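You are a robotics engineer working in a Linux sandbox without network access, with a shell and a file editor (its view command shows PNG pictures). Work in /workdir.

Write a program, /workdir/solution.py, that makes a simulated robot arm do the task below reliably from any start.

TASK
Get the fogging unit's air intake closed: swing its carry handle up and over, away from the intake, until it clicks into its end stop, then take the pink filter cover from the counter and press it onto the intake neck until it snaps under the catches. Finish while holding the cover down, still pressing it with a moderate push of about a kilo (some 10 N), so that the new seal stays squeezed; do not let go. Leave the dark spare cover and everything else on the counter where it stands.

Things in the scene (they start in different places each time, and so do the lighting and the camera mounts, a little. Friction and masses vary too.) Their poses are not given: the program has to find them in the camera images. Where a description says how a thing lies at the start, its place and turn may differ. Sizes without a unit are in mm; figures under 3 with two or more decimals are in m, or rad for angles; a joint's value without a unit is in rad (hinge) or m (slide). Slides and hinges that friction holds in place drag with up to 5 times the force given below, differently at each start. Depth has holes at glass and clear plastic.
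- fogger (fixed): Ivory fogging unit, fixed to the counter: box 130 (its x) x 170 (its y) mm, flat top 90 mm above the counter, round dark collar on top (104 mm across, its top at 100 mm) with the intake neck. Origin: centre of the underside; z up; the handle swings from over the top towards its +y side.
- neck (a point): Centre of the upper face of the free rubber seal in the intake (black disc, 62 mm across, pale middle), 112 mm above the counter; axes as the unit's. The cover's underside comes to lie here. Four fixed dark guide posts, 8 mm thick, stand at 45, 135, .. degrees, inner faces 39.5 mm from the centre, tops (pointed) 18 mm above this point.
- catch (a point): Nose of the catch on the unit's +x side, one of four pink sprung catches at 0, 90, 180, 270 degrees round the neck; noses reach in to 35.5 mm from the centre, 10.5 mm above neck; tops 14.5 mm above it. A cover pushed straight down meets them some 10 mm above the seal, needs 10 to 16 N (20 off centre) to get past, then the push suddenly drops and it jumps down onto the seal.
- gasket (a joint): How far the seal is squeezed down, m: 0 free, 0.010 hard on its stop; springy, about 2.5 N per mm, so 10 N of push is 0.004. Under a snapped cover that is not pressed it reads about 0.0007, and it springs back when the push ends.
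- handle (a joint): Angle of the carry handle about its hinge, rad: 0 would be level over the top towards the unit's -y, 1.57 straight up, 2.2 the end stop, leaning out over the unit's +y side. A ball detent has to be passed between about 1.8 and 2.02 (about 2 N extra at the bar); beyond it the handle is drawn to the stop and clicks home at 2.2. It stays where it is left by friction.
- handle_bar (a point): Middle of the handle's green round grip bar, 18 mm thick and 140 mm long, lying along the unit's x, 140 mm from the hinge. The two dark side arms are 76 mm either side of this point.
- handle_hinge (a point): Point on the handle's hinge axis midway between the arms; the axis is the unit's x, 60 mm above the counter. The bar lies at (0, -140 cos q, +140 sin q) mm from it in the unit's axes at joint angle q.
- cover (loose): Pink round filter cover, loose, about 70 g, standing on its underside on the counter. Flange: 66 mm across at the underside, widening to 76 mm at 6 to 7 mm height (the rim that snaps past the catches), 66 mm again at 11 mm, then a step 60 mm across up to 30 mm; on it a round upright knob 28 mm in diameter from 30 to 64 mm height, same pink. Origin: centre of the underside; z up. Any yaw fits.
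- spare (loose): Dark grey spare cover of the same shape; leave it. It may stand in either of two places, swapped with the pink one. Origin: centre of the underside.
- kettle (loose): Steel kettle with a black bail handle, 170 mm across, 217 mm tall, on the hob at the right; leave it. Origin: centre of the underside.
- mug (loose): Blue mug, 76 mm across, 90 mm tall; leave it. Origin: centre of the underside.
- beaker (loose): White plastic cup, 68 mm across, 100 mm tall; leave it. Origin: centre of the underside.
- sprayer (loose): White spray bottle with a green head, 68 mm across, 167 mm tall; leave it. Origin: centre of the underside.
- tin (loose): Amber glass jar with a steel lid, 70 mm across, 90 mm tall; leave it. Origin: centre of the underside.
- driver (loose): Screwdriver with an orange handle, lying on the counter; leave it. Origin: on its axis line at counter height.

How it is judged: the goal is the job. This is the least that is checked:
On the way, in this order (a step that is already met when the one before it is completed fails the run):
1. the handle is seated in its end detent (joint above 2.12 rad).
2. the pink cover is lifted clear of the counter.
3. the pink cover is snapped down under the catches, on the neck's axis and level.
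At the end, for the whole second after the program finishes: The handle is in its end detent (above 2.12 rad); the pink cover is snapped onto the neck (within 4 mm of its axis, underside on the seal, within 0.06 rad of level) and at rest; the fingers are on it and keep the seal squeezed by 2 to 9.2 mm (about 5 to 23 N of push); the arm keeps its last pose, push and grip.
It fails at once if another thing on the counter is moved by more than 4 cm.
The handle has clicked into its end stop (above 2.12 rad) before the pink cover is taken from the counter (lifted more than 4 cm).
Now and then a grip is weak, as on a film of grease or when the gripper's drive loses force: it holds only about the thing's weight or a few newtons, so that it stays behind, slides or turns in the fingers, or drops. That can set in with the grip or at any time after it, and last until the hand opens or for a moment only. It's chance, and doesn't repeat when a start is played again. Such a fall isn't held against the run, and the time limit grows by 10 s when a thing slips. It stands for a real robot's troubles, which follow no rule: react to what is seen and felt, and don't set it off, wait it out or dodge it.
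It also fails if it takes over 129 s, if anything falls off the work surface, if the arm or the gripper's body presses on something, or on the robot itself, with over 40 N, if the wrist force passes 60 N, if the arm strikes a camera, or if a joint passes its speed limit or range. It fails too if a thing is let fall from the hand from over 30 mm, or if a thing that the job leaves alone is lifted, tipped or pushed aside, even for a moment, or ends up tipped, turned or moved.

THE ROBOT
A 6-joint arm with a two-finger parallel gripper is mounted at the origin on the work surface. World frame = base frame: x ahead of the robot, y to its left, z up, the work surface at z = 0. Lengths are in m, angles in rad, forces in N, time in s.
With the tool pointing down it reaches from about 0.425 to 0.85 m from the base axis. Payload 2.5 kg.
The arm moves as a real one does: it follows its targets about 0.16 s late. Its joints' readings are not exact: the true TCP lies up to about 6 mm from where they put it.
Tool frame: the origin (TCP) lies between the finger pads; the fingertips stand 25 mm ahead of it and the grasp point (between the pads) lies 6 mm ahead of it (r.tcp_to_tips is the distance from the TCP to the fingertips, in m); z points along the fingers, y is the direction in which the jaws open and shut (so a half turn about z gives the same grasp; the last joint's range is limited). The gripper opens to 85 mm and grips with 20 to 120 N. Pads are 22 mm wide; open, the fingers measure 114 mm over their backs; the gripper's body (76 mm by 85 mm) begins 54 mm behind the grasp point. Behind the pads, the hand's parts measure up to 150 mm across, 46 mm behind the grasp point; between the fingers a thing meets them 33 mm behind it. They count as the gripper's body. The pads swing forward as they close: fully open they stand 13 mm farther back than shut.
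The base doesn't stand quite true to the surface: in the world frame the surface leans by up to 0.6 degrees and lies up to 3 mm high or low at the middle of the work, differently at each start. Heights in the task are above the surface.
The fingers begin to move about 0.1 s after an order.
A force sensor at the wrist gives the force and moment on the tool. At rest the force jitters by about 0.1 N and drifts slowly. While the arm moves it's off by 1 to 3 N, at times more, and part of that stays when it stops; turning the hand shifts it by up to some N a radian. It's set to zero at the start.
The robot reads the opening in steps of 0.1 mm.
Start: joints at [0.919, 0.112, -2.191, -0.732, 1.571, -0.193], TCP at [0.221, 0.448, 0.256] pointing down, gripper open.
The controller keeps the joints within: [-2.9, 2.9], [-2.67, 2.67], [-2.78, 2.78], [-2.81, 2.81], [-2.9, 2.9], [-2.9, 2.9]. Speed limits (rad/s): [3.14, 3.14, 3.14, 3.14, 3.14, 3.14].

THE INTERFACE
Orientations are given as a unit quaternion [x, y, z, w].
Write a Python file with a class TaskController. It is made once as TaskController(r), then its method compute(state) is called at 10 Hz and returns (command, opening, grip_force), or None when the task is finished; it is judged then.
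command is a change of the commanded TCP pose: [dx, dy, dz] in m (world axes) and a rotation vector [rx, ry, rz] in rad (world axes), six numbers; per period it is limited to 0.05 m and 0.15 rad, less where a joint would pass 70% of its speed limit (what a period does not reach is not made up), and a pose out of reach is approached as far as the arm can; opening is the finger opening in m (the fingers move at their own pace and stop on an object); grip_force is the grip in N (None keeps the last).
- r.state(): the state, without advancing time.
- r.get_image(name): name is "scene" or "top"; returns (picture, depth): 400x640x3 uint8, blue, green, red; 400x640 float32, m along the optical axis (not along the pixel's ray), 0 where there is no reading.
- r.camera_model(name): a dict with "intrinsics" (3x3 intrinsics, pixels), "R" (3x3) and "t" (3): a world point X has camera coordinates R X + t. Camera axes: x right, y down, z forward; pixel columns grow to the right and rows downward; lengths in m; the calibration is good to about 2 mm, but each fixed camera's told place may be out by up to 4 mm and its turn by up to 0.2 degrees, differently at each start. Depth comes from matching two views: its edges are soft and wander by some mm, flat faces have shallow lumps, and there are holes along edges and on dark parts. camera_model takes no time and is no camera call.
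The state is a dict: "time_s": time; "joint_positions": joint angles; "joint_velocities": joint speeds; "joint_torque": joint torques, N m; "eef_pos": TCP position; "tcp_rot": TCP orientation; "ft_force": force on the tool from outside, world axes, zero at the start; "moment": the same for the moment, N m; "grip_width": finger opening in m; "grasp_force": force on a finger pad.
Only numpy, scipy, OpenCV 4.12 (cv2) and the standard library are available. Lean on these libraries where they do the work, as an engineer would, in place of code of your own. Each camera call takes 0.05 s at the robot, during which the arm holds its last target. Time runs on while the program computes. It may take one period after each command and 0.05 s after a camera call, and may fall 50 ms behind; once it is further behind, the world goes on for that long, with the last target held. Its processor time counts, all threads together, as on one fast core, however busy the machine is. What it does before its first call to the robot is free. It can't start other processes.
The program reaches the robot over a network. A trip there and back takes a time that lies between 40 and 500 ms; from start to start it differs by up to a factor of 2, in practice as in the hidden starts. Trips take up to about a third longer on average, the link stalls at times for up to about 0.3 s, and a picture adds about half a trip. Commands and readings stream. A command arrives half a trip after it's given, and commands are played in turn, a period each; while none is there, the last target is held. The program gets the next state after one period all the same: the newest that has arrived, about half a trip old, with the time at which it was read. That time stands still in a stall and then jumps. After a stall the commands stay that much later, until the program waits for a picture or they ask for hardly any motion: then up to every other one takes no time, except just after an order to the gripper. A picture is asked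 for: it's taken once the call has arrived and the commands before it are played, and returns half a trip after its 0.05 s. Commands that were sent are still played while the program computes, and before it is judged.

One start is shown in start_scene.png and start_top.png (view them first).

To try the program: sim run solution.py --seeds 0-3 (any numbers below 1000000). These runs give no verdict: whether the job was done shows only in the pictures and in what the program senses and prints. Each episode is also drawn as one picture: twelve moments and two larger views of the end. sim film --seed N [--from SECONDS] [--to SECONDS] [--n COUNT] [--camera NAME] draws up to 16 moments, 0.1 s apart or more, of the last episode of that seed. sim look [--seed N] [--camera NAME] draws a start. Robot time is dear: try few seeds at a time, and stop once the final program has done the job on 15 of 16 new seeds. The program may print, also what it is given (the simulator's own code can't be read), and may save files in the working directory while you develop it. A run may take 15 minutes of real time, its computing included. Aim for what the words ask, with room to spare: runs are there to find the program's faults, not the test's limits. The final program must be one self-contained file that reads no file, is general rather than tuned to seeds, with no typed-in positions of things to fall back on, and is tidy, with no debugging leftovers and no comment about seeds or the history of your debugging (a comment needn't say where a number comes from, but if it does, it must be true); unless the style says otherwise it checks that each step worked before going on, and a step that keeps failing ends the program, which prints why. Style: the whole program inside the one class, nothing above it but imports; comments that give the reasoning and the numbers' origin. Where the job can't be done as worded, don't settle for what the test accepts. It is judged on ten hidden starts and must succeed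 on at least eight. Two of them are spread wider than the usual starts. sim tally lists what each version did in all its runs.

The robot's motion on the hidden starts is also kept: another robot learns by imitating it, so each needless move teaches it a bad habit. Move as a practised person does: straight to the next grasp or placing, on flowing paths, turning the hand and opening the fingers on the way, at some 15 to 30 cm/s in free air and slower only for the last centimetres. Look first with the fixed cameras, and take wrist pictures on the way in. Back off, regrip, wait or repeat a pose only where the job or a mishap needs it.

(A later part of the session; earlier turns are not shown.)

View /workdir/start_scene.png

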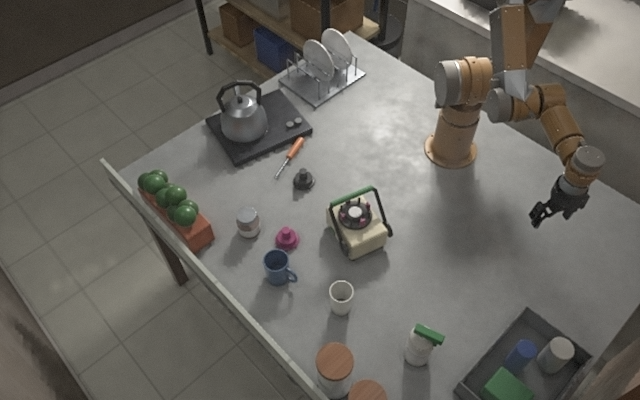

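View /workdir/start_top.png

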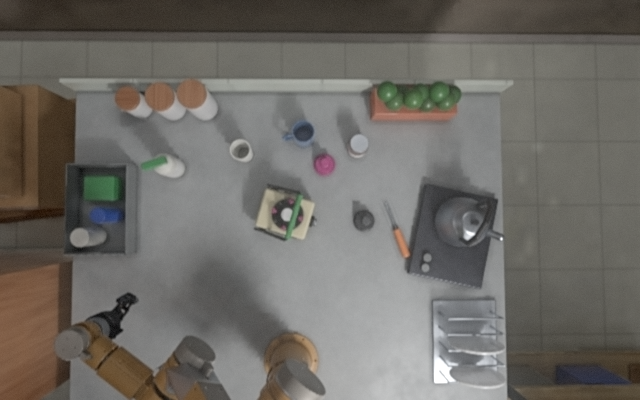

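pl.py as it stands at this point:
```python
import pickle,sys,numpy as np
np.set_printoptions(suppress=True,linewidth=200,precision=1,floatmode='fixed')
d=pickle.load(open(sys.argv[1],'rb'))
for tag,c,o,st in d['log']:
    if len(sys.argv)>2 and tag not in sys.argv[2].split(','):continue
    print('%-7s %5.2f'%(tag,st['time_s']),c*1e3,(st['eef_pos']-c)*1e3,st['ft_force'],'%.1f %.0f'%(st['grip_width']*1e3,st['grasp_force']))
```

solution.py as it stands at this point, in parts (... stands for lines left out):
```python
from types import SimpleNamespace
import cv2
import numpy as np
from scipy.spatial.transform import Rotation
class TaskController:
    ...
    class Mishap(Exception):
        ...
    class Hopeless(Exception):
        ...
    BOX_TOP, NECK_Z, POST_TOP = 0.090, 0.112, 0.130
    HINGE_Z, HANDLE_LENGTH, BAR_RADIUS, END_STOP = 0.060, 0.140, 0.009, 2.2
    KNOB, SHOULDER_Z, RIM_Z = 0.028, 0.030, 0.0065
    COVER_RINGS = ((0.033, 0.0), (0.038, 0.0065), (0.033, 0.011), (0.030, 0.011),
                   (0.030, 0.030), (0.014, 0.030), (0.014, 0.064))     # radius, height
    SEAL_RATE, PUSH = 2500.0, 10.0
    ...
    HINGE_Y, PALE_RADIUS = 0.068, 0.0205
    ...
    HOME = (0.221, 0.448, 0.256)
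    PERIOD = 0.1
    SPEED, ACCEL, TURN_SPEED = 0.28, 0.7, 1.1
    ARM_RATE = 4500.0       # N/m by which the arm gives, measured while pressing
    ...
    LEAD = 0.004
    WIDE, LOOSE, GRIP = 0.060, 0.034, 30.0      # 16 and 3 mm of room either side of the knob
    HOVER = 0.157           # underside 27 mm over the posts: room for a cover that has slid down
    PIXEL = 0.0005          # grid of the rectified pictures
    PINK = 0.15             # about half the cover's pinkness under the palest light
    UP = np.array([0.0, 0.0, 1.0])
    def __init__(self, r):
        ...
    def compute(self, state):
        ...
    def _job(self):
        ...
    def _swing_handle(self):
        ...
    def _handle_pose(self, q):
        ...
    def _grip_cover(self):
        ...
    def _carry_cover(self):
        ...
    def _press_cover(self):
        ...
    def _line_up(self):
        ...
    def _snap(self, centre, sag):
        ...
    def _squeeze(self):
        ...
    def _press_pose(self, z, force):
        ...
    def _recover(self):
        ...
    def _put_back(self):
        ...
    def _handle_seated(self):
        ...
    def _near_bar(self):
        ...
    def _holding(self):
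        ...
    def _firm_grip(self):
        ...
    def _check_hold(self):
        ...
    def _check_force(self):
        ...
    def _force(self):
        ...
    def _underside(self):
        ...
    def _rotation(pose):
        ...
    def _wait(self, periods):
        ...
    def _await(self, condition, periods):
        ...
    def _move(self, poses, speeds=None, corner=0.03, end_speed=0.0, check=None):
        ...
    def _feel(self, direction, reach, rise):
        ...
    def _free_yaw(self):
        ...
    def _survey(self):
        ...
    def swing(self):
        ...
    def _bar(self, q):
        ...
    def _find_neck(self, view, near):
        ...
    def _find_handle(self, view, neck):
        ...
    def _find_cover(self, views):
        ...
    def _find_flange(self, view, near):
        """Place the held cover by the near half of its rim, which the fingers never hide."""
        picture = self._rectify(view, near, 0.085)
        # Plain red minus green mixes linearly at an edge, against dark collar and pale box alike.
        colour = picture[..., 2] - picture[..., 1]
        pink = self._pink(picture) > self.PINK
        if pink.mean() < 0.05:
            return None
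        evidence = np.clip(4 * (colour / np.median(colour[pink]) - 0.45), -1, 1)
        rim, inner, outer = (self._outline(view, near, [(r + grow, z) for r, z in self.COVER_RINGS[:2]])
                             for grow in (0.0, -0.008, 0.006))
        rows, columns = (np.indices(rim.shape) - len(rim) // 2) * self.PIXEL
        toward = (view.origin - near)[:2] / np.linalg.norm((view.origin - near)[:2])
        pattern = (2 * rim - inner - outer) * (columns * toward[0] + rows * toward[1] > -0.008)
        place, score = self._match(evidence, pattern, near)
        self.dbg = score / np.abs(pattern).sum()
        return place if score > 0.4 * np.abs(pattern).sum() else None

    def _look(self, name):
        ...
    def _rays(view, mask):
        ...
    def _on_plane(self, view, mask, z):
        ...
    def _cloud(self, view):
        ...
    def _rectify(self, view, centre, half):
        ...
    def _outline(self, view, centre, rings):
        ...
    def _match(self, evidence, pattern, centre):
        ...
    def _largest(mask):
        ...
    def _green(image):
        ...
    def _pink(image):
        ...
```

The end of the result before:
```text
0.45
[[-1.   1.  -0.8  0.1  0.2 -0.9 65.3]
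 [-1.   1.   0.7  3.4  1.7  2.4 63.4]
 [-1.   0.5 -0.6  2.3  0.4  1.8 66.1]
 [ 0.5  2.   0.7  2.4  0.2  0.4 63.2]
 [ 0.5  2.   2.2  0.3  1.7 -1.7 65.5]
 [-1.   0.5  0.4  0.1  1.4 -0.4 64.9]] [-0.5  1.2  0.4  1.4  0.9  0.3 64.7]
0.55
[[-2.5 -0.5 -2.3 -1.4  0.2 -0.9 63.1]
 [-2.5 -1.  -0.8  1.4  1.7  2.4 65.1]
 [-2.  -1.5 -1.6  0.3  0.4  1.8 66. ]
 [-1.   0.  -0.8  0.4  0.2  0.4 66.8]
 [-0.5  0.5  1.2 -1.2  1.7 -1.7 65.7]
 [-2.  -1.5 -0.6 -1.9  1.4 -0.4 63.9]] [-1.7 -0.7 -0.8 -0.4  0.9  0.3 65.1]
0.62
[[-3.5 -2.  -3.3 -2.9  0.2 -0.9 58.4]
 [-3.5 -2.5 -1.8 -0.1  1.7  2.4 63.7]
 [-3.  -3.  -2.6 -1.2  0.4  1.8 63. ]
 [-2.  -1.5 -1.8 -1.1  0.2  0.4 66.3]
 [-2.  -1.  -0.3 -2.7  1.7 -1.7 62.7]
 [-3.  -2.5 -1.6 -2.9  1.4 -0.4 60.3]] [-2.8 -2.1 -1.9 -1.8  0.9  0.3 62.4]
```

```bash
cd /workdir; sed -i 's/colour\[pink\]) - 0.45/colour[pink]) - 0.5/' solution.py
cat > wrap.py <<'E'

import pickle as _pk
_B=TaskController
class TaskController(_B):
    def __init__(s,r):
        super().__init__(r);s.log=[];s.pics=[];np.set_printoptions(suppress=True,precision=1)
    def tag(s):
        g=s.job.gi_yieldfrom;n=[]
        while g is not None:n.append(g.gi_code.co_name[1:6]);g=g.gi_yieldfrom
        return '.'.join(n)
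    def compute(s,st):
        o=super().compute(st)
        s.log.append((s.tag() if o else 'end',s.pose[:3].copy(),s.opening,st))
        if o is None:
            if hasattr(s,'centre'):print('final xy - centre',(st['eef_pos'][:2]-s.centre)*1e3,'F',s._force(),'tilt',np.degrees(Rotation.from_quat(st['tcp_rot']).apply([0,0,1])[:2]))
            n='log/r_%.3f_%.3f.pkl'%tuple(s.neck[:2]);print(n);_pk.dump(dict(log=s.log,pics=s.pics),open(n,'wb'))
        return o
    def _look(s,n):
        v=super()._look(n);s.pics.append(dict(s.r.camera_model(n),im=v.image.astype('u1'),d=v.depth,name=n,st=s.state,cmd=s.pose[:3].copy()));return v
    def _survey(s):
        super()._survey();print('neck',s.neck*1e3,'shift',s.shift['scene']*1e3,'yaw %.2f q %.2f'%(s.yaw,s.handle),'cover',s.cover*1e3,np.array(s.dbg)*100,'lag',s.state['time_s'])
    def _feel(s,d,*a):
        p=s.pose[:3].copy();o=yield from super()._feel(d,*a);print('feel',d,None if o is None else '%.1f'%((o-p)@d*1e3),'t %.1f'%s.state['time_s']);return o
    def _carry_cover(s):
        print('handle %.3f'%s.handle,'grasp shift',(s.pose[:3]-s.held-s.cover-s.shift['scene'])[:2]*1e3,'yaw %.2f'%s.pose[3],'fit %.2f'%s.dbg);yield from super()._carry_cover()
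    def _line_up(s):
        c,g=super()._line_up();s.centre=c;print('hover corr',(c-s.pose[:2])*1e3,'fit %.2f'%s.dbg,'rest',(s.state['eef_pos']-s.pose[:3])*1e3,'t %.1f'%s.state['time_s']);return c,g
E
sed -i 's/%-7s/%-12s/;s/tag not in sys.argv\[2\].split(.,.)/not any(k in tag for k in sys.argv[2].split(","))/' pl.py
cat solution.py wrap.py > dev.py; sim run dev.py --seeds 0-3
```

```text
seed 0: ran (19.02 s, 0.22 s of it while the program computed)
  peaks (forces smoothed over 0.04 s; joint_speed as a share of its limit): {'wrist_N': 22.2, 'joint_speed': 0.47}
  printed:
    neck [534.6  17.8 112. ] shift [-9. -2.  0.] yaw -0.34 q 1.04 cover [ 412.  -136.2   -0.5] [ 0.1 87.9] lag 0.6083
    feel [ 0.3  0.8 -0.6] 9.1 t 6.8
    feel [-0. -0. -1.] 6.8 t 10.6
    handle 2.210 grasp shift [3.  1.5] yaw -0.34 fit 0.72
    hover corr [3.5 1. ] fit 0.65 rest [-0.6 -0.6 -0. ] t 13.4
    17.4 s: cover snapped on, held down with 10.5 N, 3.2 mm into the seal.
    final xy - centre [0.6 0.3] F [-3.8  0.3 10.5] tilt [ 0.3 -0.1]
    log/r_0.535_0.018.pkl
seed 1: ran (26.59 s, 0.17 s of it while the program computed)
  peaks (forces smoothed over 0.04 s; joint_speed as a share of its limit): {'wrist_N': 14.92, 'joint_speed': 0.24}
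  printed:
    neck [534.5  90.2 112. ] shift [ 4.3 -4.3  0. ] yaw 0.19 q 1.03 cover [ 570.4 -237.8   -0.5] [ 0.1 86.9] lag 0.9333
    feel [-0.2  0.8 -0.6] 6.1 t 6.9
    feel [-0. -0. -1.] 8.2 t 12.0
    13.4 s: the grip is weak; gripping again.
    handle 2.215 grasp shift [3.  8.5] yaw 0.19 fit 0.68
    hover corr [1.5 6. ] fit 0.65 rest [ 0.5 -0.4  0.4] t 17.6
    24.9 s: cover snapped on, held down with 11.0 N, 5.0 mm into the seal.
    final xy - centre [3.1 0.2] F [-0.7 -0.9 11. ] tilt [ 0.2 -0. ]
    log/r_0.535_0.090.pkl
seed 2: ran (23.37 s, 0.24 s of it while the program computed)
  peaks (forces smoothed over 0.04 s; joint_speed as a share of its limit): {'wrist_N': 17.94, 'joint_speed': 0.27}
  printed:
    neck [541.3  25.7 112. ] shift [-3.3  4.7  0. ] yaw -0.20 q 0.78 cover [ 507.2 -246.3   -1.7] [ 0.3 86.8] lag 0.7667
    feel [ 0.2  0.8 -0.6] 6.7 t 7.3
    feel [-0. -0. -1.] 9.1 t 12.0
    handle 2.195 grasp shift [5.  6.5] yaw -0.20 fit 0.68
    hover corr [2.5 4.5] fit 0.61 rest [ 0.3 -0.9  1. ] t 15.3
    21.7 s: cover snapped on, held down with 11.0 N, 4.2 mm into the seal.
    final xy - centre [2.5 0.5] F [-1.1 -0.1 11. ] tilt [0.4 0.1]
    log/r_0.541_0.026.pkl
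seed 3: ran (26.42 s, 0.17 s of it while the program computed)
  peaks (forces smoothed over 0.04 s; joint_speed as a share of its limit): {'wrist_N': 14.88, 'joint_speed': 0.21}
  printed:
    neck [537.1  47.  112. ] shift [1.7 2.  0. ] yaw -0.05 q 0.87 cover [ 661.5 -222.4    1.2] [ 0.2 89.1] lag 0.9583
    feel [ 0.   0.8 -0.6] 11.1 t 8.3
    feel [-0. -0. -1.] 11.3 t 13.9
    handle 2.205 grasp shift [2.5 3. ] yaw -0.18 fit 0.72
    hover corr [0. 4.] fit 0.66 rest [ 0.8 -0.5  0.7] t 17.7
    24.7 s: cover snapped on, held down with 10.0 N, 4.0 mm into the seal.
    final xy - centre [ 2.6 -0.1] F [ 0.1 -0.8 10. ] tilt [ 0.3 -0. ]
    log/r_0.537_0.047.pkl
seed 0 drawn, picture: /workdir/pics/film_12_0.png
seed 1 drawn, picture: /workdir/pics/film_12_1.png
seed 2 drawn, picture: /workdir/pics/film_12_2.png
seed 3 drawn, picture: /workdir/pics/film_12_3.png
4 run
```

View /workdir/pics/film_12_3.png

```bash
cd /workdir; python3 pl.py log/r_0.537_0.047.pkl
```

```bash
cd /workdir; python3 pl.py log/r_0.535_0.018.pkl feel,press
```

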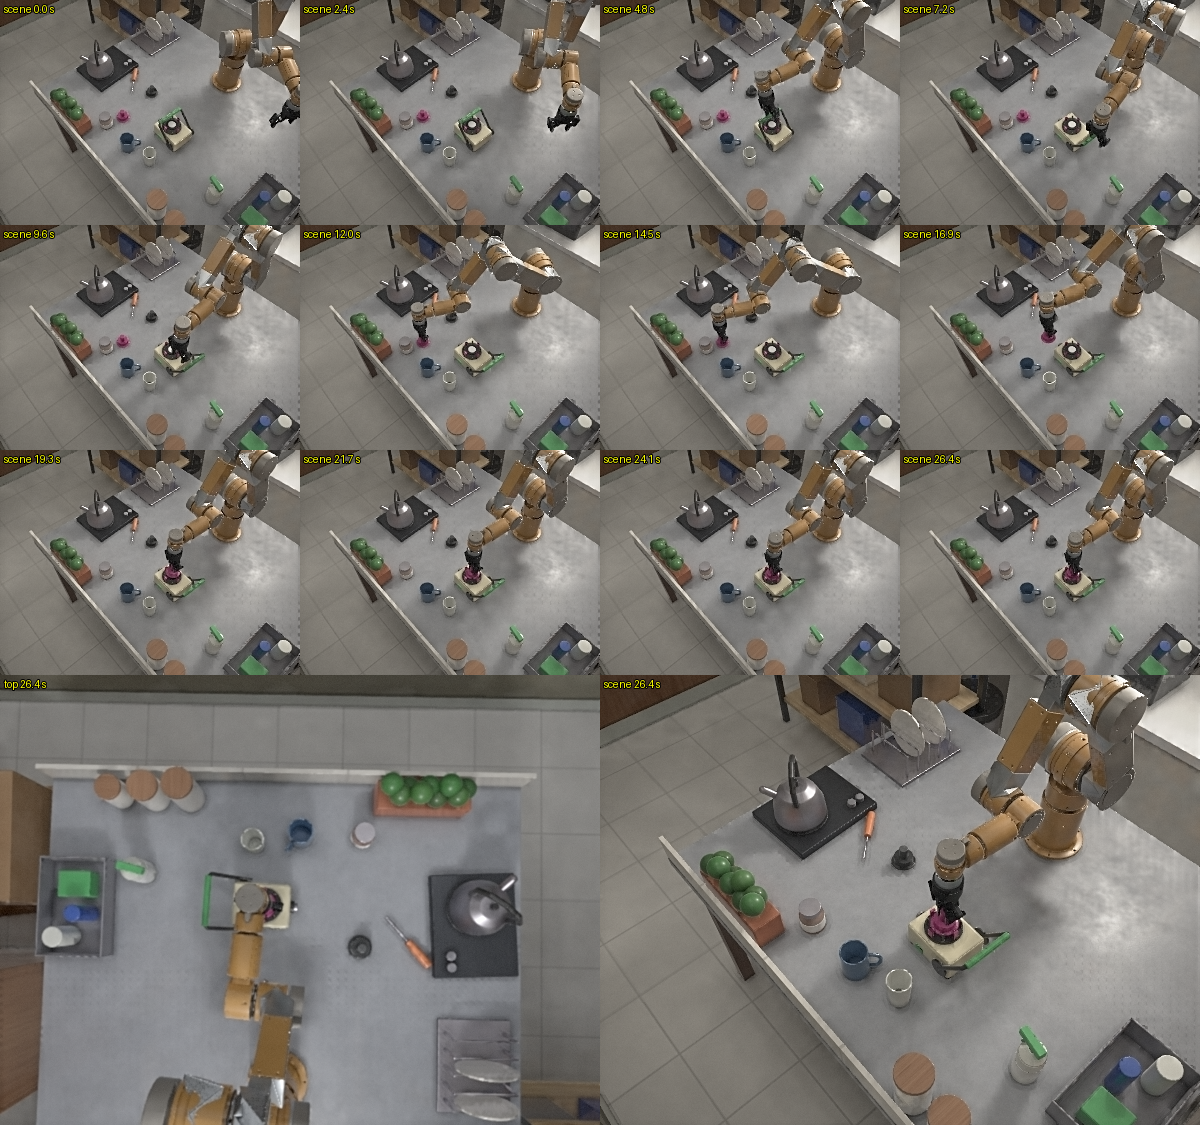

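```text
swing.move    0.00 [228.2 444.8 255.8] [-9.1  0.4 -3.7] [0.0 0.0 0.0] 85.4 0
swing.move    1.22 [235.4 441.6 255.7] [-16.3   3.6  -3.6] [-0.2 -0.0  0.0] 85.4 0
swing.move    1.30 [245.8 436.8 255.5] [-26.7   8.5  -3.3] [-0.2 -0.1  0.0] 85.4 0
swing.move    1.43 [263.6 427.8 255.1] [-44.5  17.5  -3.0] [-0.1  0.0  0.1] 85.4 0
swing.move    1.56 [284.1 416.2 254.6] [-64.9  29.0  -2.5] [-0.1 -0.0  0.0] 85.4 0
swing.move    1.66 [304.5 403.4 254.2] [-84.8  41.5  -2.0] [-1.2  0.7 -0.0] 83.0 0
swing.move    1.77 [324.3 389.7 253.7] [-98.5  53.8  -0.1] [-0.3 -0.3  0.6] 68.7 0
swing.move    1.85 [343.4 375.0 253.3] [-111.7   67.0    1.7] [ 0.1 -1.0  0.1] 60.1 0
swing.move    1.96 [361.9 359.5 252.8] [-122.3   79.9    3.0] [ 0.1 -0.7 -0.1] 60.0 0
swing.move    2.06 [379.6 343.0 252.3] [-126.7   90.7    3.7] [-2.1  0.4  0.4] 60.0 0
swing.move    2.15 [396.4 325.7 251.9] [-127.4   99.7    3.9] [-1.3  0.5  0.7] 60.0 0
swing.move    2.23 [412.5 307.6 251.4] [-128.7  109.4    3.9] [ 0.3 -0.3  0.3] 60.0 0
swing.move    2.37 [427.6 288.8 251.0] [-115.5  110.1    3.7] [0.8 1.3 0.1] 60.0 0
swing.move    2.46 [441.9 269.2 250.5] [-111.9  116.8    3.7] [-1.0 -0.2  1.6] 60.0 0
swing.move    2.56 [455.3 249.0 250.1] [-106.3  122.1    3.7] [-0.7  0.2  0.3] 60.0 0
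swing.move    2.66 [467.8 228.2 249.6] [-100.5  127.1    3.7] [ 1.6  0.3 -2.1] 60.0 0
swing.move    2.73 [479.3 206.9 249.2] [-100.2  137.4    3.8] [ 1.2  0.3 -0.3] 60.0 0
swing.move    2.86 [489.7 185.0 248.7] [-88.4 136.1   3.6] [ 0.7 -0.8 -0.2] 60.0 0
swing.move    2.95 [499.2 162.6 248.3] [-83.3 141.7   3.6] [-0.6 -0.8 -1.0] 60.0 0
swing.move    3.06 [507.6 139.8 247.8] [-75.4 143.9   3.6] [-0.8 -1.5 -0.2] 60.0 0
swing.move    3.16 [514.9 116.6 247.4] [-68.7 147.4   3.5] [-0.9  0.5 -0.9] 60.0 0
swing.move    3.25 [521.1  93.0 246.9] [-62.9 152.3   3.6] [ 0.8 -1.0 -1.0] 60.0 0
swing.move    3.34 [526.3  69.2 246.5] [-56.7 156.9   3.6] [-0.3 -1.6 -1.0] 60.0 0
swing.move    3.45 [530.4  45.3 245.7] [-48.7 157.5   3.8] [-1.0 -0.6 -0.4] 60.0 0
swing.move    3.53 [533.2  25.2 241.4] [-44.1 162.4   7.8] [-0.8  1.6 -0.4] 60.0 0
swing.move    3.61 [534.7  13.5 232.4] [-39.0 159.0  16.5] [-0.3 -0.2  0.0] 60.0 0
swing.move    3.70 [535.5  11.1 219.3] [-31.9 141.4  29.2] [ 1.2 -0.0 -0.1] 60.0 0
swing.move    3.85 [535.8  16.7 201.7] [-20.9 101.4  46.1] [-0.2 -1.1 -0.2] 60.0 0
swing.move    3.92 [536.1  24.2 186.3] [-16.4  76.3  61.1] [1.2 0.5 1.2] 60.0 0
swing.move    4.05 [536.4  32.0 179.2] [-10.0  38.8  67.6] [ 0.1 -1.2  0.7] 60.0 0
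swing.move    4.15 [536.9  41.9 180.2] [-6.3  5.9 65.2] [ 1.4 -1.0 -0.4] 60.0 0
swing.move    4.27 [537.3  52.5 185.7] [ -3.1 -26.7  54.7] [ 1.7 -1.3  0.3] 60.0 0
swing.move    4.35 [537.8  62.4 191.2] [ -1.9 -46.1  42.0] [ 0.1 -2.6 -0.2] 60.0 0
swing.move    4.46 [538.3  72.8 195.9] [ -1.3 -59.7  22.9] [-0.2 -1.2  1.0] 60.0 0
swing.move    4.55 [538.8  83.5 199.8] [ -1.6 -67.8   4.0] [-0.0 -0.2  0.0] 60.0 0
swing.move    4.63 [539.3  94.5 202.8] [ -2.5 -73.4 -11.6] [-1.1 -0.3 -1.1] 60.0 0
swing.move    4.73 [539.8 105.7 204.9] [ -3.0 -76.9 -22.7] [ 0.2 -0.8 -1.7] 60.0 0
swing.move    4.83 [540.3 117.1 206.1] [ -3.0 -78.7 -24.8] [-0.4 -0.3 -2.2] 60.0 0
swing.move    4.91 [540.8 128.6 206.3] [ -3.1 -84.4 -23.1] [ 0.7 -8.1  0.1] 60.0 4
swing.move    5.07 [541.4 141.5 205.9] [ -2.5 -81.8 -14.2] [ -1.1 -10.4   3.8] 60.0 4
swing.move    5.17 [542.0 155.9 204.3] [ -2.3 -85.3  -7.7] [-1.4 -9.0  3.5] 60.0 3
swing.move    5.26 [542.7 170.3 201.5] [ -2.4 -89.6  -1.2] [-0.1 -9.0  4.0] 60.0 3
swing.move    5.36 [543.3 184.3 197.1] [ -2.4 -92.3   6.2] [ 0.1 -7.1  4.5] 60.0 3
swing.move    5.43 [543.9 197.8 191.3] [ -2.6 -97.3  14.0] [-0.8 -6.6  4.3] 60.0 3
swing.move    5.54 [544.3 207.5 186.0] [ -2.5 -94.4  21.6] [-0.5 -6.3  2.2] 60.0 3
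swing.move    5.67 [544.5 211.3 183.9] [ -1.8 -83.0  24.4] [-0.8 -5.8  4.3] 60.0 2
swing.feel.feel  5.75 [544.5 212.1 183.3] [ -1.2 -72.6  24.6] [ 0.1 -4.6  4.3] 60.0 2
swing.feel.feel  5.85 [544.5 212.9 182.7] [ -0.6 -59.0  23.7] [-0.1 -4.9  3.5] 60.0 2
swing.feel.feel  5.95 [544.6 213.7 182.2] [ -0.5 -45.1  20.5] [ 1.3 -4.4  3.7] 60.0 2
swing.feel.feel  6.06 [544.6 214.5 181.6] [ -0.4 -31.0  15.4] [ 0.0 -6.5  4.3] 60.0 2
swing.feel.feel  6.17 [544.6 214.5 181.6] [ -0.3 -17.1   9.2] [ 0.7 -4.9  2.9] 60.0 2
swing.feel.feel  6.27 [544.6 214.5 181.6] [-0.4 -8.3  4.3] [ 0.7 -2.6  1.8] 60.0 2
swing.feel.feel  6.34 [544.6 214.5 181.6] [-0.3 -4.9  2.6] [ 1.2 -3.5  0.9] 60.0 2
swing.feel.feel  6.44 [544.6 215.0 181.2] [-0.2 -3.5  2.0] [ 1.1 -3.8  0.2] 60.0 2
swing.feel.feel  6.56 [544.7 215.8 180.6] [-0.1 -3.1  1.9] [ 0.2 -4.1  0.4] 60.0 2
swing.feel.feel  6.62 [544.7 216.6 180.0] [-0.1 -3.3  2.2] [-0.2 -3.8  0.5] 60.0 2
swing.feel.feel  6.73 [544.7 217.5 179.5] [-0.1 -3.1  2.3] [-0.2 -3.8  0.2] 60.0 2
swing.feel.feel  6.83 [544.8 217.9 179.2] [-0.1 -3.2  2.4] [-0.9 -3.9 -0.1] 60.0 2
swing.feel.feel  6.93 [544.8 217.9 179.1] [-0.1 -3.2  2.4] [-0.9 -4.1 -0.3] 60.0 2
swing.feel.feel  7.03 [544.8 218.0 179.1] [-0.0 -3.2  2.4] [-1.6 -4.6 -0.7] 60.0 2
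swing.feel.feel  7.12 [544.8 218.4 178.8] [-0.0 -3.2  2.4] [-1.6 -4.3 -1.0] 60.0 2
swing.feel.feel  7.25 [544.8 219.2 178.2] [ 0.0 -3.0  2.5] [-1.9 -4.3 -0.5] 60.0 2
swing.feel.feel  7.32 [544.9 219.8 177.7] [ 0.0 -3.1  2.6] [-2.7 -4.2 -0.3] 60.0 2
swing.feel.feel  7.37 [544.9 220.2 177.4] [ 0.0 -3.0  2.6] [-2.6 -4.0 -0.0] 60.0 2
swing.feel.feel  7.54 [544.9 221.0 176.9] [ 0.1 -2.8  2.6] [-2.8 -3.8 -0.2] 60.0 2
swing.feel.feel  7.62 [544.9 221.3 176.6] [ 0.1 -3.0  2.7] [-3.2 -3.9 -0.2] 60.0 2
swing.feel.feel  7.75 [544.9 221.4 176.6] [ 0.1 -3.0  2.7] [-3.5 -4.0  0.0] 60.0 2
swing.feel.feel  7.86 [544.9 221.9 176.2] [ 0.2 -2.9  2.8] [-3.5 -4.2 -0.0] 60.0 2
swing.feel.feel  7.96 [545.0 222.6 175.7] [ 0.2 -2.9  2.8] [-3.2 -3.8  0.2] 60.0 2
swing.feel.feel  8.06 [545.0 223.1 175.3] [ 0.3 -2.9  2.8] [-2.9 -3.6  0.0] 60.0 1
swing.feel.feel  8.08 [545.0 223.2 175.2] [ 0.3 -2.9  2.8] [-3.2 -3.9  0.6] 60.0 2
grip_.move    8.27 [545.0 222.4 178.5] [ 0.8 -2.0 -0.8] [-5.0 -6.8  3.4] 60.0 3
grip_.move    8.33 [544.9 219.9 188.1] [  1.0   0.6 -10.5] [-5.1 -7.5  3.9] 60.0 3
grip_.move    8.44 [544.7 215.8 203.9] [  1.3   4.7 -26.4] [-5.6 -8.0  4.6] 60.0 4
grip_.move    8.54 [547.3 208.6 217.0] [ -1.1  11.9 -39.7] [-6.0 -9.4  5.1] 60.0 4
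grip_.move    8.64 [556.0 193.9 225.2] [ -9.5  26.6 -48.2] [ -6.8 -10.6   6.3] 60.0 5
grip_.move    8.73 [569.3 172.5 227.7] [-22.6  48.1 -50.9] [ -6.9 -11.7   6.9] 60.0 6
grip_.move    8.86 [583.2 149.1 226.0] [-36.5  71.4 -49.2] [ -5.9 -11.8   5.4] 60.0 6
grip_.move    8.97 [596.1 125.4 223.3] [-50.9  95.2 -44.3] [ 2.0 -6.9 -6.3] 60.0 3
grip_.move    9.06 [608.0 101.0 220.6] [-63.5 119.3 -32.6] [ 0.3 -0.4 -2.5] 60.0 0
grip_.move    9.15 [618.7  76.2 218.0] [-72.2 141.6 -15.2] [ 1.2 -0.4  0.2] 60.0 0
grip_.move    9.23 [628.3  50.8 215.4] [-79.1 161.0  -1.6] [-0.3  0.9 -0.2] 60.0 0
grip_.move    9.33 [636.7  25.1 212.8] [-80.0 173.7  10.4] [-1.1 -1.0  0.7] 60.0 0
grip_.move    9.45 [644.0  -1.0 210.2] [-73.5 176.7  17.7] [-1.1 -1.2  1.2] 60.0 0
grip_.move    9.52 [650.2 -27.3 207.7] [-70.6 188.2  20.8] [ 0.2 -1.3  1.1] 60.0 0
grip_.move    9.60 [655.3 -54.0 205.2] [-65.1 195.3  21.3] [-0.1 -1.0  0.9] 60.0 0
grip_.move    9.71 [659.2 -80.8 202.7] [-55.8 196.0  20.7] [-0.6 -0.8 -0.2] 60.0 0
grip_.move    9.83 [ 662.0 -107.7  200.2] [-44.6 192.1  19.7] [-0.0 -1.3 -0.0] 60.0 0
grip_.move    9.93 [ 663.7 -134.8  197.8] [-37.2 196.0  19.7] [ 1.3 -0.9  0.8] 60.0 0
grip_.move   10.03 [ 664.2 -161.8  194.6] [-28.9 197.4  20.1] [-0.6  0.7 -0.9] 60.0 0
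grip_.move   10.12 [ 663.8 -187.7  186.5] [-20.7 197.4  25.5] [-0.9  0.6 -0.9] 60.0 0
grip_.move   10.24 [ 662.7 -207.8  171.8] [-12.0 186.7  37.1] [ 1.3 -2.0 -0.2] 60.0 0
grip_.move   10.32 [ 661.8 -219.2  151.6] [ -6.7 176.0  55.2] [-0.8 -2.3 -0.5] 60.0 0
grip_.move   10.45 [ 661.5 -222.4  125.2] [ -1.1 145.7  78.2] [-1.2 -0.9 -1.0] 60.0 0
grip_.move   10.53 [ 661.5 -222.4  101.0] [  1.4 123.2 100.3] [-0.1 -0.6  0.5] 60.0 0
grip_.move   10.64 [ 661.5 -222.4   83.4] [  3.5  93.9 115.1] [-0.9 -0.9 -1.3] 60.0 0
grip_.move   10.74 [ 661.5 -222.4   72.6] [  4.6  66.9 122.5] [ 0.7  0.5 -1.1] 60.0 0
grip_.move   10.82 [ 661.5 -222.4   68.2] [  4.2  47.6 121.3] [-0.4  0.1  1.1] 60.0 0
grip_.feel.feel 10.87 [ 661.5 -222.4   67.2] [  3.9  35.8 116.8] [-0.4 -1.1 -0.4] 60.0 0
grip_.feel.feel 10.97 [ 661.5 -222.4   66.2] [  3.1  17.0 102.9] [ 0.0 -1.7  0.6] 60.0 0
grip_.feel.feel 11.08 [ 661.5 -222.4   65.2] [ 2.4  5.1 79.0] [-0.3 -0.3 -1.3] 60.0 0
grip_.feel.feel 11.23 [ 661.5 -222.4   64.2] [ 1.9  1.6 43.6] [-0.6 -0.3  0.7] 60.0 0
grip_.feel.feel 11.28 [ 661.5 -222.4   64.2] [ 1.6  1.6 33.0] [-0.3 -0.8 -1.5] 60.0 0
grip_.feel.feel 11.41 [ 661.5 -222.4   64.2] [ 0.4  2.1 13.2] [ 0.3 -0.0 -1.3] 60.0 0
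grip_.feel.feel 11.56 [ 661.5 -222.4   64.2] [0.7 1.4 5.1] [-0.1 -0.6 -0.5] 52.9 0
grip_.feel.feel 11.66 [ 661.5 -222.4   64.2] [1.2 0.6 4.5] [ 0.2 -0.8  0.1] 38.1 0
grip_.feel.feel 11.77 [ 661.5 -222.4   63.5] [1.1 0.4 4.0] [-0.1 -1.0 -0.2] 34.0 0
grip_.feel.feel 11.87 [ 661.5 -222.4   62.5] [0.8 0.3 3.6] [ 0.5 -0.7 -0.5] 34.0 0
grip_.feel.feel 11.97 [ 661.5 -222.4   61.5] [0.5 0.4 3.5] [ 0.0 -0.6 -0.5] 34.0 0
grip_.feel.feel 12.07 [ 661.5 -222.4   60.8] [0.5 0.3 4.0] [ 0.0 -0.8 -0.3] 34.0 0
grip_.feel.feel 12.12 [ 661.5 -222.4   60.8] [0.6 0.3 4.1] [ 0.1 -0.5 -0.0] 34.0 0
grip_.feel.feel 12.25 [ 661.5 -222.4   60.7] [0.6 0.2 4.0] [ 0.2 -0.8 -0.2] 34.0 0
grip_.feel.feel 12.35 [ 661.5 -222.4   60.5] [0.6 0.3 4.0] [ 0.2 -0.6 -0.0] 34.0 0
grip_.feel.feel 12.46 [ 661.5 -222.4   59.7] [0.5 0.3 4.0] [ 0.1 -0.9 -0.3] 34.0 0
grip_.feel.feel 12.56 [ 661.5 -222.4   58.7] [0.4 0.3 4.0] [ 0.3 -0.7 -0.0] 34.0 0
grip_.feel.feel 12.65 [ 661.5 -222.4   57.8] [0.4 0.3 4.0] [ 0.1 -0.8 -0.2] 34.0 0
grip_.feel.feel 12.72 [ 661.5 -222.4   57.3] [0.4 0.3 4.0] [-0.0 -0.4 -0.1] 34.0 0
grip_.feel.feel 12.85 [ 661.5 -222.4   57.1] [0.4 0.3 4.0] [ 0.0 -0.9 -0.4] 34.0 0
grip_.feel.feel 12.96 [ 661.5 -222.4   57.1] [0.5 0.3 4.0] [ 0.1 -0.7 -0.1] 34.0 0
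grip_.feel.feel 13.06 [ 661.5 -222.4   56.8] [0.5 0.3 4.0] [-0.0 -0.8 -0.2] 34.0 0
grip_.feel.feel 13.17 [ 661.5 -222.4   55.9] [0.5 0.3 4.0] [-0.1 -0.7 -0.1] 34.0 0
grip_.feel.feel 13.24 [ 661.5 -222.4   55.1] [0.4 0.3 4.0] [-0.3 -0.8 -0.2] 34.0 0
grip_.feel.feel 13.32 [ 661.5 -222.4   54.4] [0.4 0.3 4.0] [-0.2 -1.0  0.2] 34.0 0
grip_.feel.feel 13.42 [ 661.5 -222.4   53.8] [0.4 0.3 4.0] [-0.1 -0.8 -0.2] 34.0 0
grip_.feel.feel 13.54 [ 661.5 -222.4   53.4] [0.4 0.3 4.0] [-0.1 -0.7 -0.4] 34.0 0
grip_.feel.feel 13.65 [ 661.5 -222.4   53.4] [0.5 0.3 4.0] [ 0.3 -0.5 -0.3] 34.0 0
grip_.feel.feel 13.74 [ 661.5 -222.4   53.2] [0.5 0.3 4.0] [ 0.1 -0.9  0.0] 34.0 0
grip_.feel.feel 13.82 [ 661.5 -222.4   53.0] [0.8 0.1 4.0] [-0.0 -1.0  1.4] 34.0 1
grip_        13.92 [ 661.5 -222.4   56.9] [ 1.2 -0.0  0.0] [-0.8 -0.2  4.8] 34.0 3
grip_.wait   14.02 [ 661.5 -222.4   56.9] [ 1.7 -0.2 -0.0] [-1.2 -0.1  7.4] 34.0 4
carry.carry.move 14.14 [ 661.5 -222.4   60.7] [ 2.2 -0.5 -3.8] [-1.5 -0.1  9.2] 34.0 5
carry.carry.move 14.93 [ 661.5 -222.4   70.0] [  1.1  -0.2 -12.3] [ 0.6 -1.1  4.5] 27.3 32
carry.carry.move 14.93 [ 661.5 -222.4   86.3] [  1.1  -0.2 -28.6] [ 0.6 -1.1  4.5] 27.3 32
carry.carry.move 15.18 [ 661.5 -222.4  109.0] [  0.7  -0.1 -51.4] [ 0.9 -1.1  4.9] 27.3 32
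carry.carry.move 15.28 [ 661.5 -222.4  135.9] [  0.7  -0.0 -78.3] [ 1.0 -1.2  4.6] 27.3 32
carry.carry.move 15.38 [ 661.5 -222.4  162.9] [   0.7   -0.1 -105.3] [ 1.0 -1.1  4.9] 27.3 32
carry.carry.move 15.47 [ 660.8 -218.8  189.4] [   1.0   -3.4 -131.7] [ 0.7 -0.8  3.0] 27.3 32
carry.carry.move 15.58 [ 658.6 -208.1  209.4] [   1.0  -13.1 -150.5] [-0.5 -0.1 -2.7] 27.3 31
carry.carry.move 15.68 [ 654.5 -190.6  222.2] [   5.5  -30.8 -153.5] [ 0.8 -0.4 -2.2] 27.3 31
carry.carry.move 15.75 [ 647.8 -165.9  228.0] [  13.1  -55.9 -148.1] [ 0.1 -1.2 -1.5] 27.3 31
carry.carry.move 15.83 [ 639.6 -140.2  227.4] [  21.5  -81.7 -130.8] [-0.3 -0.5 -2.7] 27.3 31
carry.carry.move 15.95 [ 630.3 -114.9  225.7] [  30.6 -106.9 -100.9] [ 0.5 -0.7 -1.3] 27.3 31
carry.carry.move 16.04 [619.9 -90.1 223.9] [  41.0 -131.6  -75.0] [-1.4 -1.7 -1.8] 27.3 31
carry.carry.move 16.14 [608.3 -65.8 222.1] [  52.1 -154.7  -46.3] [-0.5 -1.8 -0.7] 27.3 31
carry.carry.move 16.23 [595.5 -42.0 220.2] [  63.8 -171.9  -22.8] [ 2.0 -2.5  1.1] 27.3 31
carry.carry.move 16.33 [581.7 -19.0 218.4] [  75.2 -181.7   -2.7] [ 1.1 -2.7  0.2] 27.3 31
carry.carry.move 16.43 [566.7   3.2 216.5] [  84.8 -183.1    8.8] [-1.0 -1.2  0.9] 27.3 31
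carry.carry.move 16.53 [553.2  21.4 214.9] [  90.5 -176.4   12.8] [ 0.2 -1.3 -0.7] 27.3 31
carry.carry.move 16.67 [543.2  33.9 213.7] [  88.6 -155.2   12.9] [-0.1 -1.7  0.4] 27.3 31
carry.carry.move 16.77 [538.0  40.0 213.1] [  82.8 -134.4   11.8] [ 1.1 -1.0 -1.6] 27.3 31
carry.carry.move 16.85 [534.6  44.0 212.7] [  77.9 -120.1   11.0] [ 0.9 -0.1 -2.0] 27.3 31
carry.carry.wait 16.93 [534.6  44.0 212.7] [  67.8 -100.1    9.6] [ 0.2  1.6 -0.2] 27.3 31
press.snap.move 17.02 [534.6  44.5 209.9] [ 55.8 -79.0  10.9] [ 0.3 -1.0 -0.3] 27.3 31
press.snap.move 17.83 [534.6  45.9 201.6] [ 0.7 -2.1 11.7] [ 0.1 -0.7 -0.8] 27.3 31
press.snap.move 17.93 [534.6  47.4 192.4] [ 0.6 -3.4 20.9] [ 0.3 -0.8 -1.0] 27.3 31
press.snap.move 18.04 [534.6  48.0 188.7] [ 0.5 -3.9 24.5] [ 0.2 -0.9 -0.9] 27.3 31
press.snap   18.15 [534.6  48.0 187.5] [ 0.5 -3.8 25.7] [ 0.3 -0.9 -0.6] 27.3 31
press.snap   18.27 [534.6  48.0 186.3] [ 0.5 -3.8 26.9] [ 0.3 -0.6 -0.9] 27.3 31
press.snap   18.38 [534.6  48.0 185.1] [ 1.2 -3.4 27.3] [-0.0 -0.5  0.2] 27.3 31
press.snap   18.43 [534.6  48.0 184.2] [ 1.2 -2.9 25.2] [-0.0 -0.4  0.5] 27.3 31
press.snap   18.52 [534.6  48.0 183.9] [ 0.7 -1.9 18.4] [ 1.2 -1.2  0.4] 27.3 31
press.snap   18.62 [534.6  48.0 183.8] [-0.1 -0.5  9.2] [ 0.2 -0.4 -1.2] 27.3 31
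press.snap   18.75 [534.6  48.0 183.8] [0.2 0.2 5.1] [-0.1 -0.6 -1.3] 27.3 31
press.snap   18.88 [534.6  48.0 183.0] [0.6 0.3 4.5] [ 0.1 -0.4 -0.8] 27.3 31
press.snap   18.98 [534.6  48.0 182.0] [0.6 0.3 4.3] [ 0.0 -0.6 -0.6] 27.3 31
press.snap   19.07 [534.6  48.0 180.9] [0.5 0.3 4.3] [ 0.3 -0.6 -0.9] 27.3 31
press.snap   19.17 [534.6  48.0 180.1] [0.5 0.3 4.5] [ 0.3 -0.8 -0.9] 27.3 31
press.snap   19.26 [534.6  48.0 179.7] [0.5 0.3 4.7] [-0.0 -0.7 -0.7] 27.3 31
press.snap   19.38 [534.6  48.0 179.4] [0.5 0.3 4.8] [ 0.0 -0.8 -0.6] 27.3 31
press.snap   19.48 [534.6  48.0 179.0] [0.5 0.3 4.8] [ 0.3 -0.8 -0.7] 27.3 31
press.snap   19.53 [534.6  48.0 178.5] [0.5 0.3 4.7] [ 0.3 -0.8 -0.6] 27.3 31
press.snap   19.58 [534.6  48.0 178.1] [0.5 0.3 4.7] [ 0.2 -0.6 -0.8] 27.3 31
press.snap   19.76 [534.6  48.0 176.9] [0.4 0.3 4.1] [ 0.4 -0.9 -0.7] 27.3 31
press.snap   19.84 [534.6  48.0 176.0] [0.4 0.3 4.4] [ 0.5 -0.7 -0.8] 27.3 31
press.snap   19.98 [534.6  48.0 175.3] [0.5 0.3 4.6] [ 0.0 -0.5 -0.6] 27.3 31
press.snap   20.06 [534.6  48.0 174.9] [0.5 0.3 4.8] [ 0.2 -0.4 -0.4] 27.3 31
press.snap   20.18 [534.6  48.0 174.5] [0.7 0.3 4.8] [ 0.6 -0.9 -0.2] 27.3 31
press.snap   20.27 [534.6  48.0 174.2] [0.8 0.3 4.9] [ 0.7 -0.7  0.4] 27.3 31
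press.snap   20.37 [534.6  48.0 173.6] [1.1 0.2 5.0] [ 1.1 -1.0  2.1] 27.3 31
press.snap   20.47 [534.6  48.0 172.9] [ 1.4 -0.0  5.0] [ 1.8 -2.1  3.7] 27.3 32
press.snap   20.56 [534.6  48.0 172.2] [ 1.4 -0.1  5.1] [ 2.7 -1.7  4.3] 27.3 32
press.snap   20.68 [534.6  48.0 171.4] [ 1.3 -0.2  5.2] [ 3.1 -2.8  5.3] 27.3 32
press.snap   20.77 [534.7  48.0 170.9] [ 1.3 -0.1  5.3] [ 2.5 -3.1  5.2] 27.3 32
press.snap   20.88 [534.7  48.0 170.5] [ 1.3 -0.0  5.5] [ 2.8 -2.3  6.0] 27.3 32
press.snap   20.98 [534.8  47.9 170.1] [ 1.4 -0.1  5.6] [ 2.7 -2.7  6.6] 27.3 33
press.snap   21.07 [534.8  47.9 169.8] [ 1.6 -0.2  5.6] [ 2.5 -3.0  7.2] 27.3 33
press.snap   21.18 [534.8  47.9 169.3] [ 1.7 -0.2  5.8] [ 1.6 -2.9  9.1] 27.3 33
press.snap   21.25 [534.9  47.8 169.0] [ 1.4 -0.0  5.2] [ 4.2 -2.6  3.2] 27.3 33
press.snap   21.35 [535.0  47.8 168.0] [ 0.6 -0.2  4.5] [ 5.4 -2.9  0.9] 27.3 32
press.snap   21.43 [535.2  47.8 167.1] [ 0.2 -0.1  4.4] [ 6.4 -3.5 -0.7] 27.3 32
press.squee  21.57 [535.4  47.7 165.9] [-0.1 -0.2  4.7] [ 6.3 -3.8 -1.6] 27.3 32
press.squee  21.65 [535.6  47.6 164.7] [-0.4 -0.1  5.4] [ 7.5 -4.2 -3.5] 27.3 32
press.squee  21.77 [535.9  47.5 163.5] [-0.7 -0.0  6.1] [ 8.0 -4.0 -4.0] 27.1 33
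press.squee  21.87 [536.2  47.4 162.3] [-1.0  0.1  6.8] [ 8.4 -4.4 -4.8] 27.1 33
press.squee  21.97 [536.4  47.4 161.3] [-1.2  0.1  7.2] [ 8.1 -4.1 -4.9] 27.1 33
press.squee  21.98 [536.7  47.3 160.7] [-1.4  0.2  7.7] [ 8.1 -4.5 -5.2] 27.1 33
press.squee  22.08 [536.9  47.2 160.6] [-1.5  0.3  7.0] [ 6.4 -4.3 -2.9] 27.1 33
press.squee  22.27 [536.9  47.2 161.3] [-0.9  0.6  5.1] [ 1.9 -2.6  3.4] 27.1 34
press.squee  22.38 [536.9  47.2 161.6] [-0.7  0.6  3.6] [-0.3 -2.3  6.2] 27.1 34
press.squee  22.47 [536.8  47.2 161.7] [-0.4  0.6  2.6] [-1.8 -2.2  8.6] 27.3 34
press.squee  22.54 [536.8  47.2 161.7] [-0.1  0.7  1.9] [-2.6 -1.9 10.2] 27.3 35
press.squee  22.68 [536.7  47.2 161.6] [0.4 0.7 0.8] [-4.0 -1.8 12.6] 27.3 35
press.squee  22.77 [536.6  47.2 161.5] [0.7 0.8 0.6] [-3.8 -1.4 13.2] 27.3 35
press.squee  22.88 [536.5  47.2 161.5] [0.9 0.8 0.6] [-4.0 -1.5 13.5] 27.3 35
press.squee  22.98 [536.4  47.2 161.5] [0.9 0.8 0.5] [-3.6 -1.3 13.6] 27.3 35
press.squee  23.07 [536.3  47.2 161.5] [1.1 0.8 0.5] [-4.2 -1.2 13.2] 27.3 35
press.squee  23.18 [536.1  47.2 161.7] [1.2 0.8 0.3] [-4.0 -1.5 13.8] 27.3 35
press.squee  23.27 [536.0  47.2 161.8] [1.3 0.8 0.2] [-4.1 -1.4 13.2] 27.3 35
press.squee  23.38 [535.9  47.2 162.0] [1.4 0.8 0.0] [-4.0 -1.5 13.4] 27.3 35
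press.squee  23.48 [535.8  47.2 162.1] [ 1.5  0.8 -0.1] [-4.1 -1.3 13.4] 27.3 35
press.squee  23.57 [535.7  47.2 162.3] [ 1.6  0.8 -0.3] [-4.0 -1.4 13.3] 27.3 35
press.squee  23.68 [535.6  47.2 162.4] [ 1.7  0.8 -0.4] [-4.1 -1.4 13.4] 27.3 35
press.squee  23.78 [535.5  47.2 162.5] [ 1.9  0.8 -0.4] [-3.6 -1.4 12.8] 27.3 35
press.squee  23.87 [535.4  47.2 162.7] [ 2.0  0.8 -0.3] [-2.8 -1.2 12.6] 27.3 35
press.squee  23.97 [535.4  47.2 162.7] [ 2.0  0.8 -0.1] [-2.3 -1.4 12.0] 27.3 35
press.squee  24.07 [535.4  47.2 162.7] [2.0 0.8 0.1] [-2.0 -1.3 11.3] 27.3 35
press.squee  24.18 [535.4  47.2 162.7] [1.9 0.8 0.3] [-1.5 -1.3 11.0] 27.3 35
press.squee  24.26 [535.4  47.2 162.7] [1.9 0.8 0.4] [-1.3 -1.4 10.6] 27.3 35
press.squee  24.37 [535.4  47.2 162.7] [1.8 0.8 0.6] [-0.5 -1.4 10.1] 27.3 35
press.squee  24.44 [535.4  47.2 162.8] [1.8 0.8 0.7] [-0.2 -1.5 10.0] 27.3 35
press.squee  24.58 [535.4  47.2 162.8] [1.8 0.8 0.9] [ 0.4 -1.6  9.3] 27.3 35
end          24.66 [535.4  47.2 162.8] [1.8 0.8 0.9] [ 0.3 -1.4  9.4] 27.3 35
```

```text
swing.feel.feel  5.33 [589.8 173.6 183.3] [-13.7 -42.9  20.1] [ 1.6 -5.9  2.0] 60.0 2
swing.feel.feel  5.41 [590.1 174.4 182.7] [-10.2 -33.0  16.9] [ 0.8 -6.1  2.6] 60.0 2
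swing.feel.feel  5.55 [590.3 175.1 182.2] [ -5.6 -15.9   8.4] [ 2.2 -5.4  3.3] 60.0 1
swing.feel.feel  5.64 [590.6 175.9 181.6] [-3.5 -8.5  4.5] [ 1.9 -4.9  1.4] 60.0 1
swing.feel.feel  5.74 [590.6 175.9 181.6] [-1.9 -4.1  2.1] [ 2.9 -5.3  1.2] 60.0 1
swing.feel.feel  5.84 [590.9 176.7 181.0] [-1.6 -3.3  1.8] [ 1.8 -5.5 -0.2] 60.0 1
swing.feel.feel  5.95 [591.1 177.4 180.4] [-1.4 -3.0  1.8] [ 0.9 -5.3 -0.3] 60.0 1
swing.feel.feel  6.03 [591.4 178.2 179.8] [-1.4 -3.0  2.0] [ 0.2 -5.1 -1.0] 60.0 1
swing.feel.feel  6.13 [591.7 178.9 179.2] [-1.4 -3.1  2.1] [-0.4 -5.0 -1.5] 60.0 1
swing.feel.feel  6.25 [591.8 179.4 178.9] [-1.3 -3.1  2.2] [-0.9 -5.1 -1.7] 60.0 1
swing.feel.feel  6.33 [592.0 179.8 178.5] [-1.0 -3.0  2.5] [-0.6 -5.4 -1.4] 60.0 1
swing.feel.feel  6.42 [592.2 180.4 178.1] [-0.9 -2.9  2.6] [-0.9 -5.1 -1.9] 60.0 2
swing.feel.feel  6.53 [592.5 181.2 177.5] [-0.9 -2.7  2.5] [-1.0 -5.3 -1.5] 60.0 1
swing.feel.feel  6.63 [592.7 182.0 176.9] [-0.8 -2.7  2.6] [-0.8 -4.8 -1.5] 60.0 1
swing.feel.feel  6.74 [593.0 182.6 176.4] [-0.8 -2.8  2.8] [-0.7 -4.8 -1.3] 60.0 1
grip_.feel.feel  9.12 [ 412.0 -136.2   65.5] [ 8.5 -0.3 74.0] [ 1.1 -4.2  1.0] 60.0 0
grip_.feel.feel  9.23 [ 412.0 -136.2   64.5] [ 6.2 -1.5 45.4] [ 1.9 -2.8 -1.1] 60.0 0
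grip_.feel.feel  9.34 [ 412.0 -136.2   63.5] [ 4.9 -1.2 25.2] [ 2.7 -2.7 -0.5] 60.0 0
grip_.feel.feel  9.42 [ 412.0 -136.2   62.5] [ 4.2 -0.8 16.1] [ 2.1 -3.2 -0.1] 60.0 0
grip_.feel.feel  9.54 [ 412.0 -136.2   62.5] [ 4.2 -0.8  8.2] [ 2.9 -3.1 -0.8] 54.2 0
grip_.feel.feel  9.65 [ 412.0 -136.2   62.5] [ 3.8 -0.8  5.8] [ 2.7 -3.5  0.4] 38.1 0
grip_.feel.feel  9.72 [ 412.0 -136.2   62.5] [ 3.4 -0.7  4.9] [ 2.0 -3.3  0.1] 34.0 0
grip_.feel.feel  9.83 [ 412.0 -136.2   61.5] [ 2.2 -0.3  3.9] [ 2.4 -3.0  0.5] 34.0 0
grip_.feel.feel  9.94 [ 412.0 -136.2   60.5] [1.4 0.0 3.4] [ 2.3 -2.8 -0.0] 34.0 0
grip_.feel.feel 10.04 [ 412.0 -136.2   59.5] [1.0 0.1 3.8] [ 2.2 -3.0  0.3] 34.0 0
grip_.feel.feel 10.13 [ 412.0 -136.2   59.1] [0.8 0.2 4.0] [ 2.6 -3.1  0.1] 34.0 0
grip_.feel.feel 10.24 [ 412.0 -136.2   58.8] [0.7 0.2 4.0] [ 2.2 -2.9  0.7] 34.0 0
grip_.feel.feel 10.33 [ 412.0 -136.2   58.0] [0.5 0.3 4.0] [ 2.7 -3.1  0.1] 34.0 0
grip_.feel.feel 10.42 [ 412.0 -136.2   57.0] [0.1 0.5 4.0] [ 2.3 -2.9  0.6] 34.0 0
press.snap.move 12.94 [532.0  15.5 214.4] [-20.0 -30.6   4.6] [ 2.7 -3.0 -0.8] 27.3 33
press.snap.move 13.47 [533.2  15.8 206.1] [-1.8 -0.8 11.3] [ 2.1 -2.8 -0.6] 27.3 33
press.snap.move 13.57 [534.6  16.2 196.9] [-2.9 -1.0 20.5] [ 1.9 -2.9 -0.7] 27.3 33
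press.snap.move 13.68 [535.1  16.3 193.2] [-3.3 -1.0 24.2] [ 2.2 -3.0 -0.6] 27.3 33
press.snap   13.78 [535.1  16.3 192.0] [-3.3 -0.8 24.3] [ 1.9 -3.2 -0.3] 27.3 33
press.snap   13.86 [535.1  16.3 190.8] [-1.5 -0.7 23.6] [ 2.0 -3.0  0.4] 27.3 33
press.snap   13.97 [535.1  16.3 189.6] [-0.7 -0.3 15.5] [ 1.2 -3.0  1.4] 27.3 33
press.snap   14.03 [535.1  16.3 188.8] [-0.8 -0.0 10.9] [ 1.8 -2.7 -0.9] 27.3 33
press.snap   14.17 [535.1  16.3 188.4] [-0.1  0.3  5.1] [ 2.3 -2.5 -0.5] 27.3 33
press.snap   14.27 [535.1  16.3 187.8] [0.5 0.3 4.6] [ 2.1 -3.4 -0.4] 27.3 33
press.snap   14.35 [535.1  16.3 187.1] [0.6 0.3 4.5] [ 2.4 -3.0 -0.4] 27.3 33
press.snap   14.47 [535.1  16.3 186.0] [0.5 0.3 4.2] [ 2.5 -3.1 -0.3] 27.3 33
press.snap   14.56 [535.1  16.3 185.0] [0.5 0.3 4.4] [ 2.4 -3.2 -0.4] 27.3 33
press.snap   14.67 [535.1  16.3 184.3] [0.5 0.3 4.5] [ 2.3 -3.2 -0.4] 27.3 33
press.snap   14.77 [535.1  16.3 183.7] [0.5 0.3 4.6] [ 2.5 -2.9 -0.3] 27.3 33
press.snap   14.85 [535.1  16.3 183.0] [0.5 0.3 4.5] [ 2.2 -3.1 -0.6] 27.3 33
press.snap   14.95 [535.1  16.3 182.1] [0.5 0.3 4.4] [ 2.2 -3.1 -0.8] 27.3 33
press.snap   15.07 [535.1  16.3 181.0] [0.4 0.3 4.3] [ 2.2 -2.8 -0.4] 27.3 33
press.snap   15.16 [535.1  16.3 180.2] [0.5 0.3 4.5] [ 1.3 -2.7  0.4] 27.3 34
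press.snap   15.27 [535.1  16.3 179.5] [0.6 0.3 4.8] [ 0.4 -2.7  2.4] 27.3 34
press.snap   15.36 [535.1  16.3 178.8] [0.7 0.3 4.9] [-0.1 -2.8  3.1] 27.3 34
press.snap   15.47 [535.0  16.3 177.9] [0.8 0.3 4.9] [-1.2 -2.5  4.5] 27.3 35
press.snap   15.56 [534.9  16.3 177.0] [0.8 0.1 5.0] [-2.2 -4.2  5.4] 27.3 35
press.snap   15.64 [534.8  16.3 176.1] [1.0 0.1 5.2] [-1.9 -3.5  6.3] 27.3 36
press.snap   15.74 [534.6  16.3 175.4] [1.6 0.0 5.8] [-4.6 -3.2 11.1] 27.3 37
press.snap   15.87 [534.2  16.3 174.7] [ 2.3 -0.1  6.3] [-8.9 -2.8 16.2] 27.3 38
press.snap   15.95 [533.9  16.3 174.3] [ 2.8 -0.2  6.4] [-8.9 -2.9 14.2] 27.3 38
press.snap   16.06 [533.9  16.3 173.5] [2.0 0.0 4.6] [ 3.1 -3.9  1.0] 27.3 34
press.snap   16.18 [533.9  16.3 172.3] [1.3 0.3 3.8] [ 5.0 -3.3 -2.2] 27.1 33
press.snap   16.26 [534.0  16.3 171.2] [1.0 0.3 4.3] [ 5.1 -3.3 -2.8] 27.1 33
press.squee  16.37 [534.0  16.3 170.0] [0.4 0.4 4.7] [ 5.1 -3.8 -3.7] 27.1 33
press.squee  16.40 [534.1  16.3 168.8] [0.1 0.4 5.6] [ 4.2 -3.7 -3.9] 27.1 33
press.squee  16.57 [534.1  16.3 167.7] [-0.1  0.6  5.7] [ 1.6 -2.4 -0.8] 27.1 34
press.squee  16.65 [534.1  16.3 167.3] [0.3 0.5 5.7] [ 1.2 -2.7  0.4] 27.1 34
press.squee  16.77 [534.1  16.3 167.1] [0.8 0.4 5.1] [ 1.0 -2.9  2.3] 27.1 34
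press.squee  16.88 [534.1  16.3 167.1] [1.1 0.4 4.2] [ 0.8 -2.7  4.7] 27.1 35
press.squee  16.93 [534.1  16.3 167.0] [1.2 0.3 3.6] [ 0.6 -3.0  6.1] 27.1 35
press.squee  17.05 [534.0  16.3 167.0] [1.4 0.3 2.7] [-0.4 -3.0  8.4] 27.1 36
press.squee  17.16 [534.0  16.3 167.0] [1.7 0.3 2.3] [-1.4 -2.5  9.7] 27.1 37
press.squee  17.26 [533.9  16.3 167.0] [1.8 0.3 2.1] [-1.6 -2.6 10.0] 27.1 37
press.squee  17.35 [533.8  16.3 166.9] [1.9 0.3 2.2] [-1.5 -2.7  9.7] 27.1 37
```

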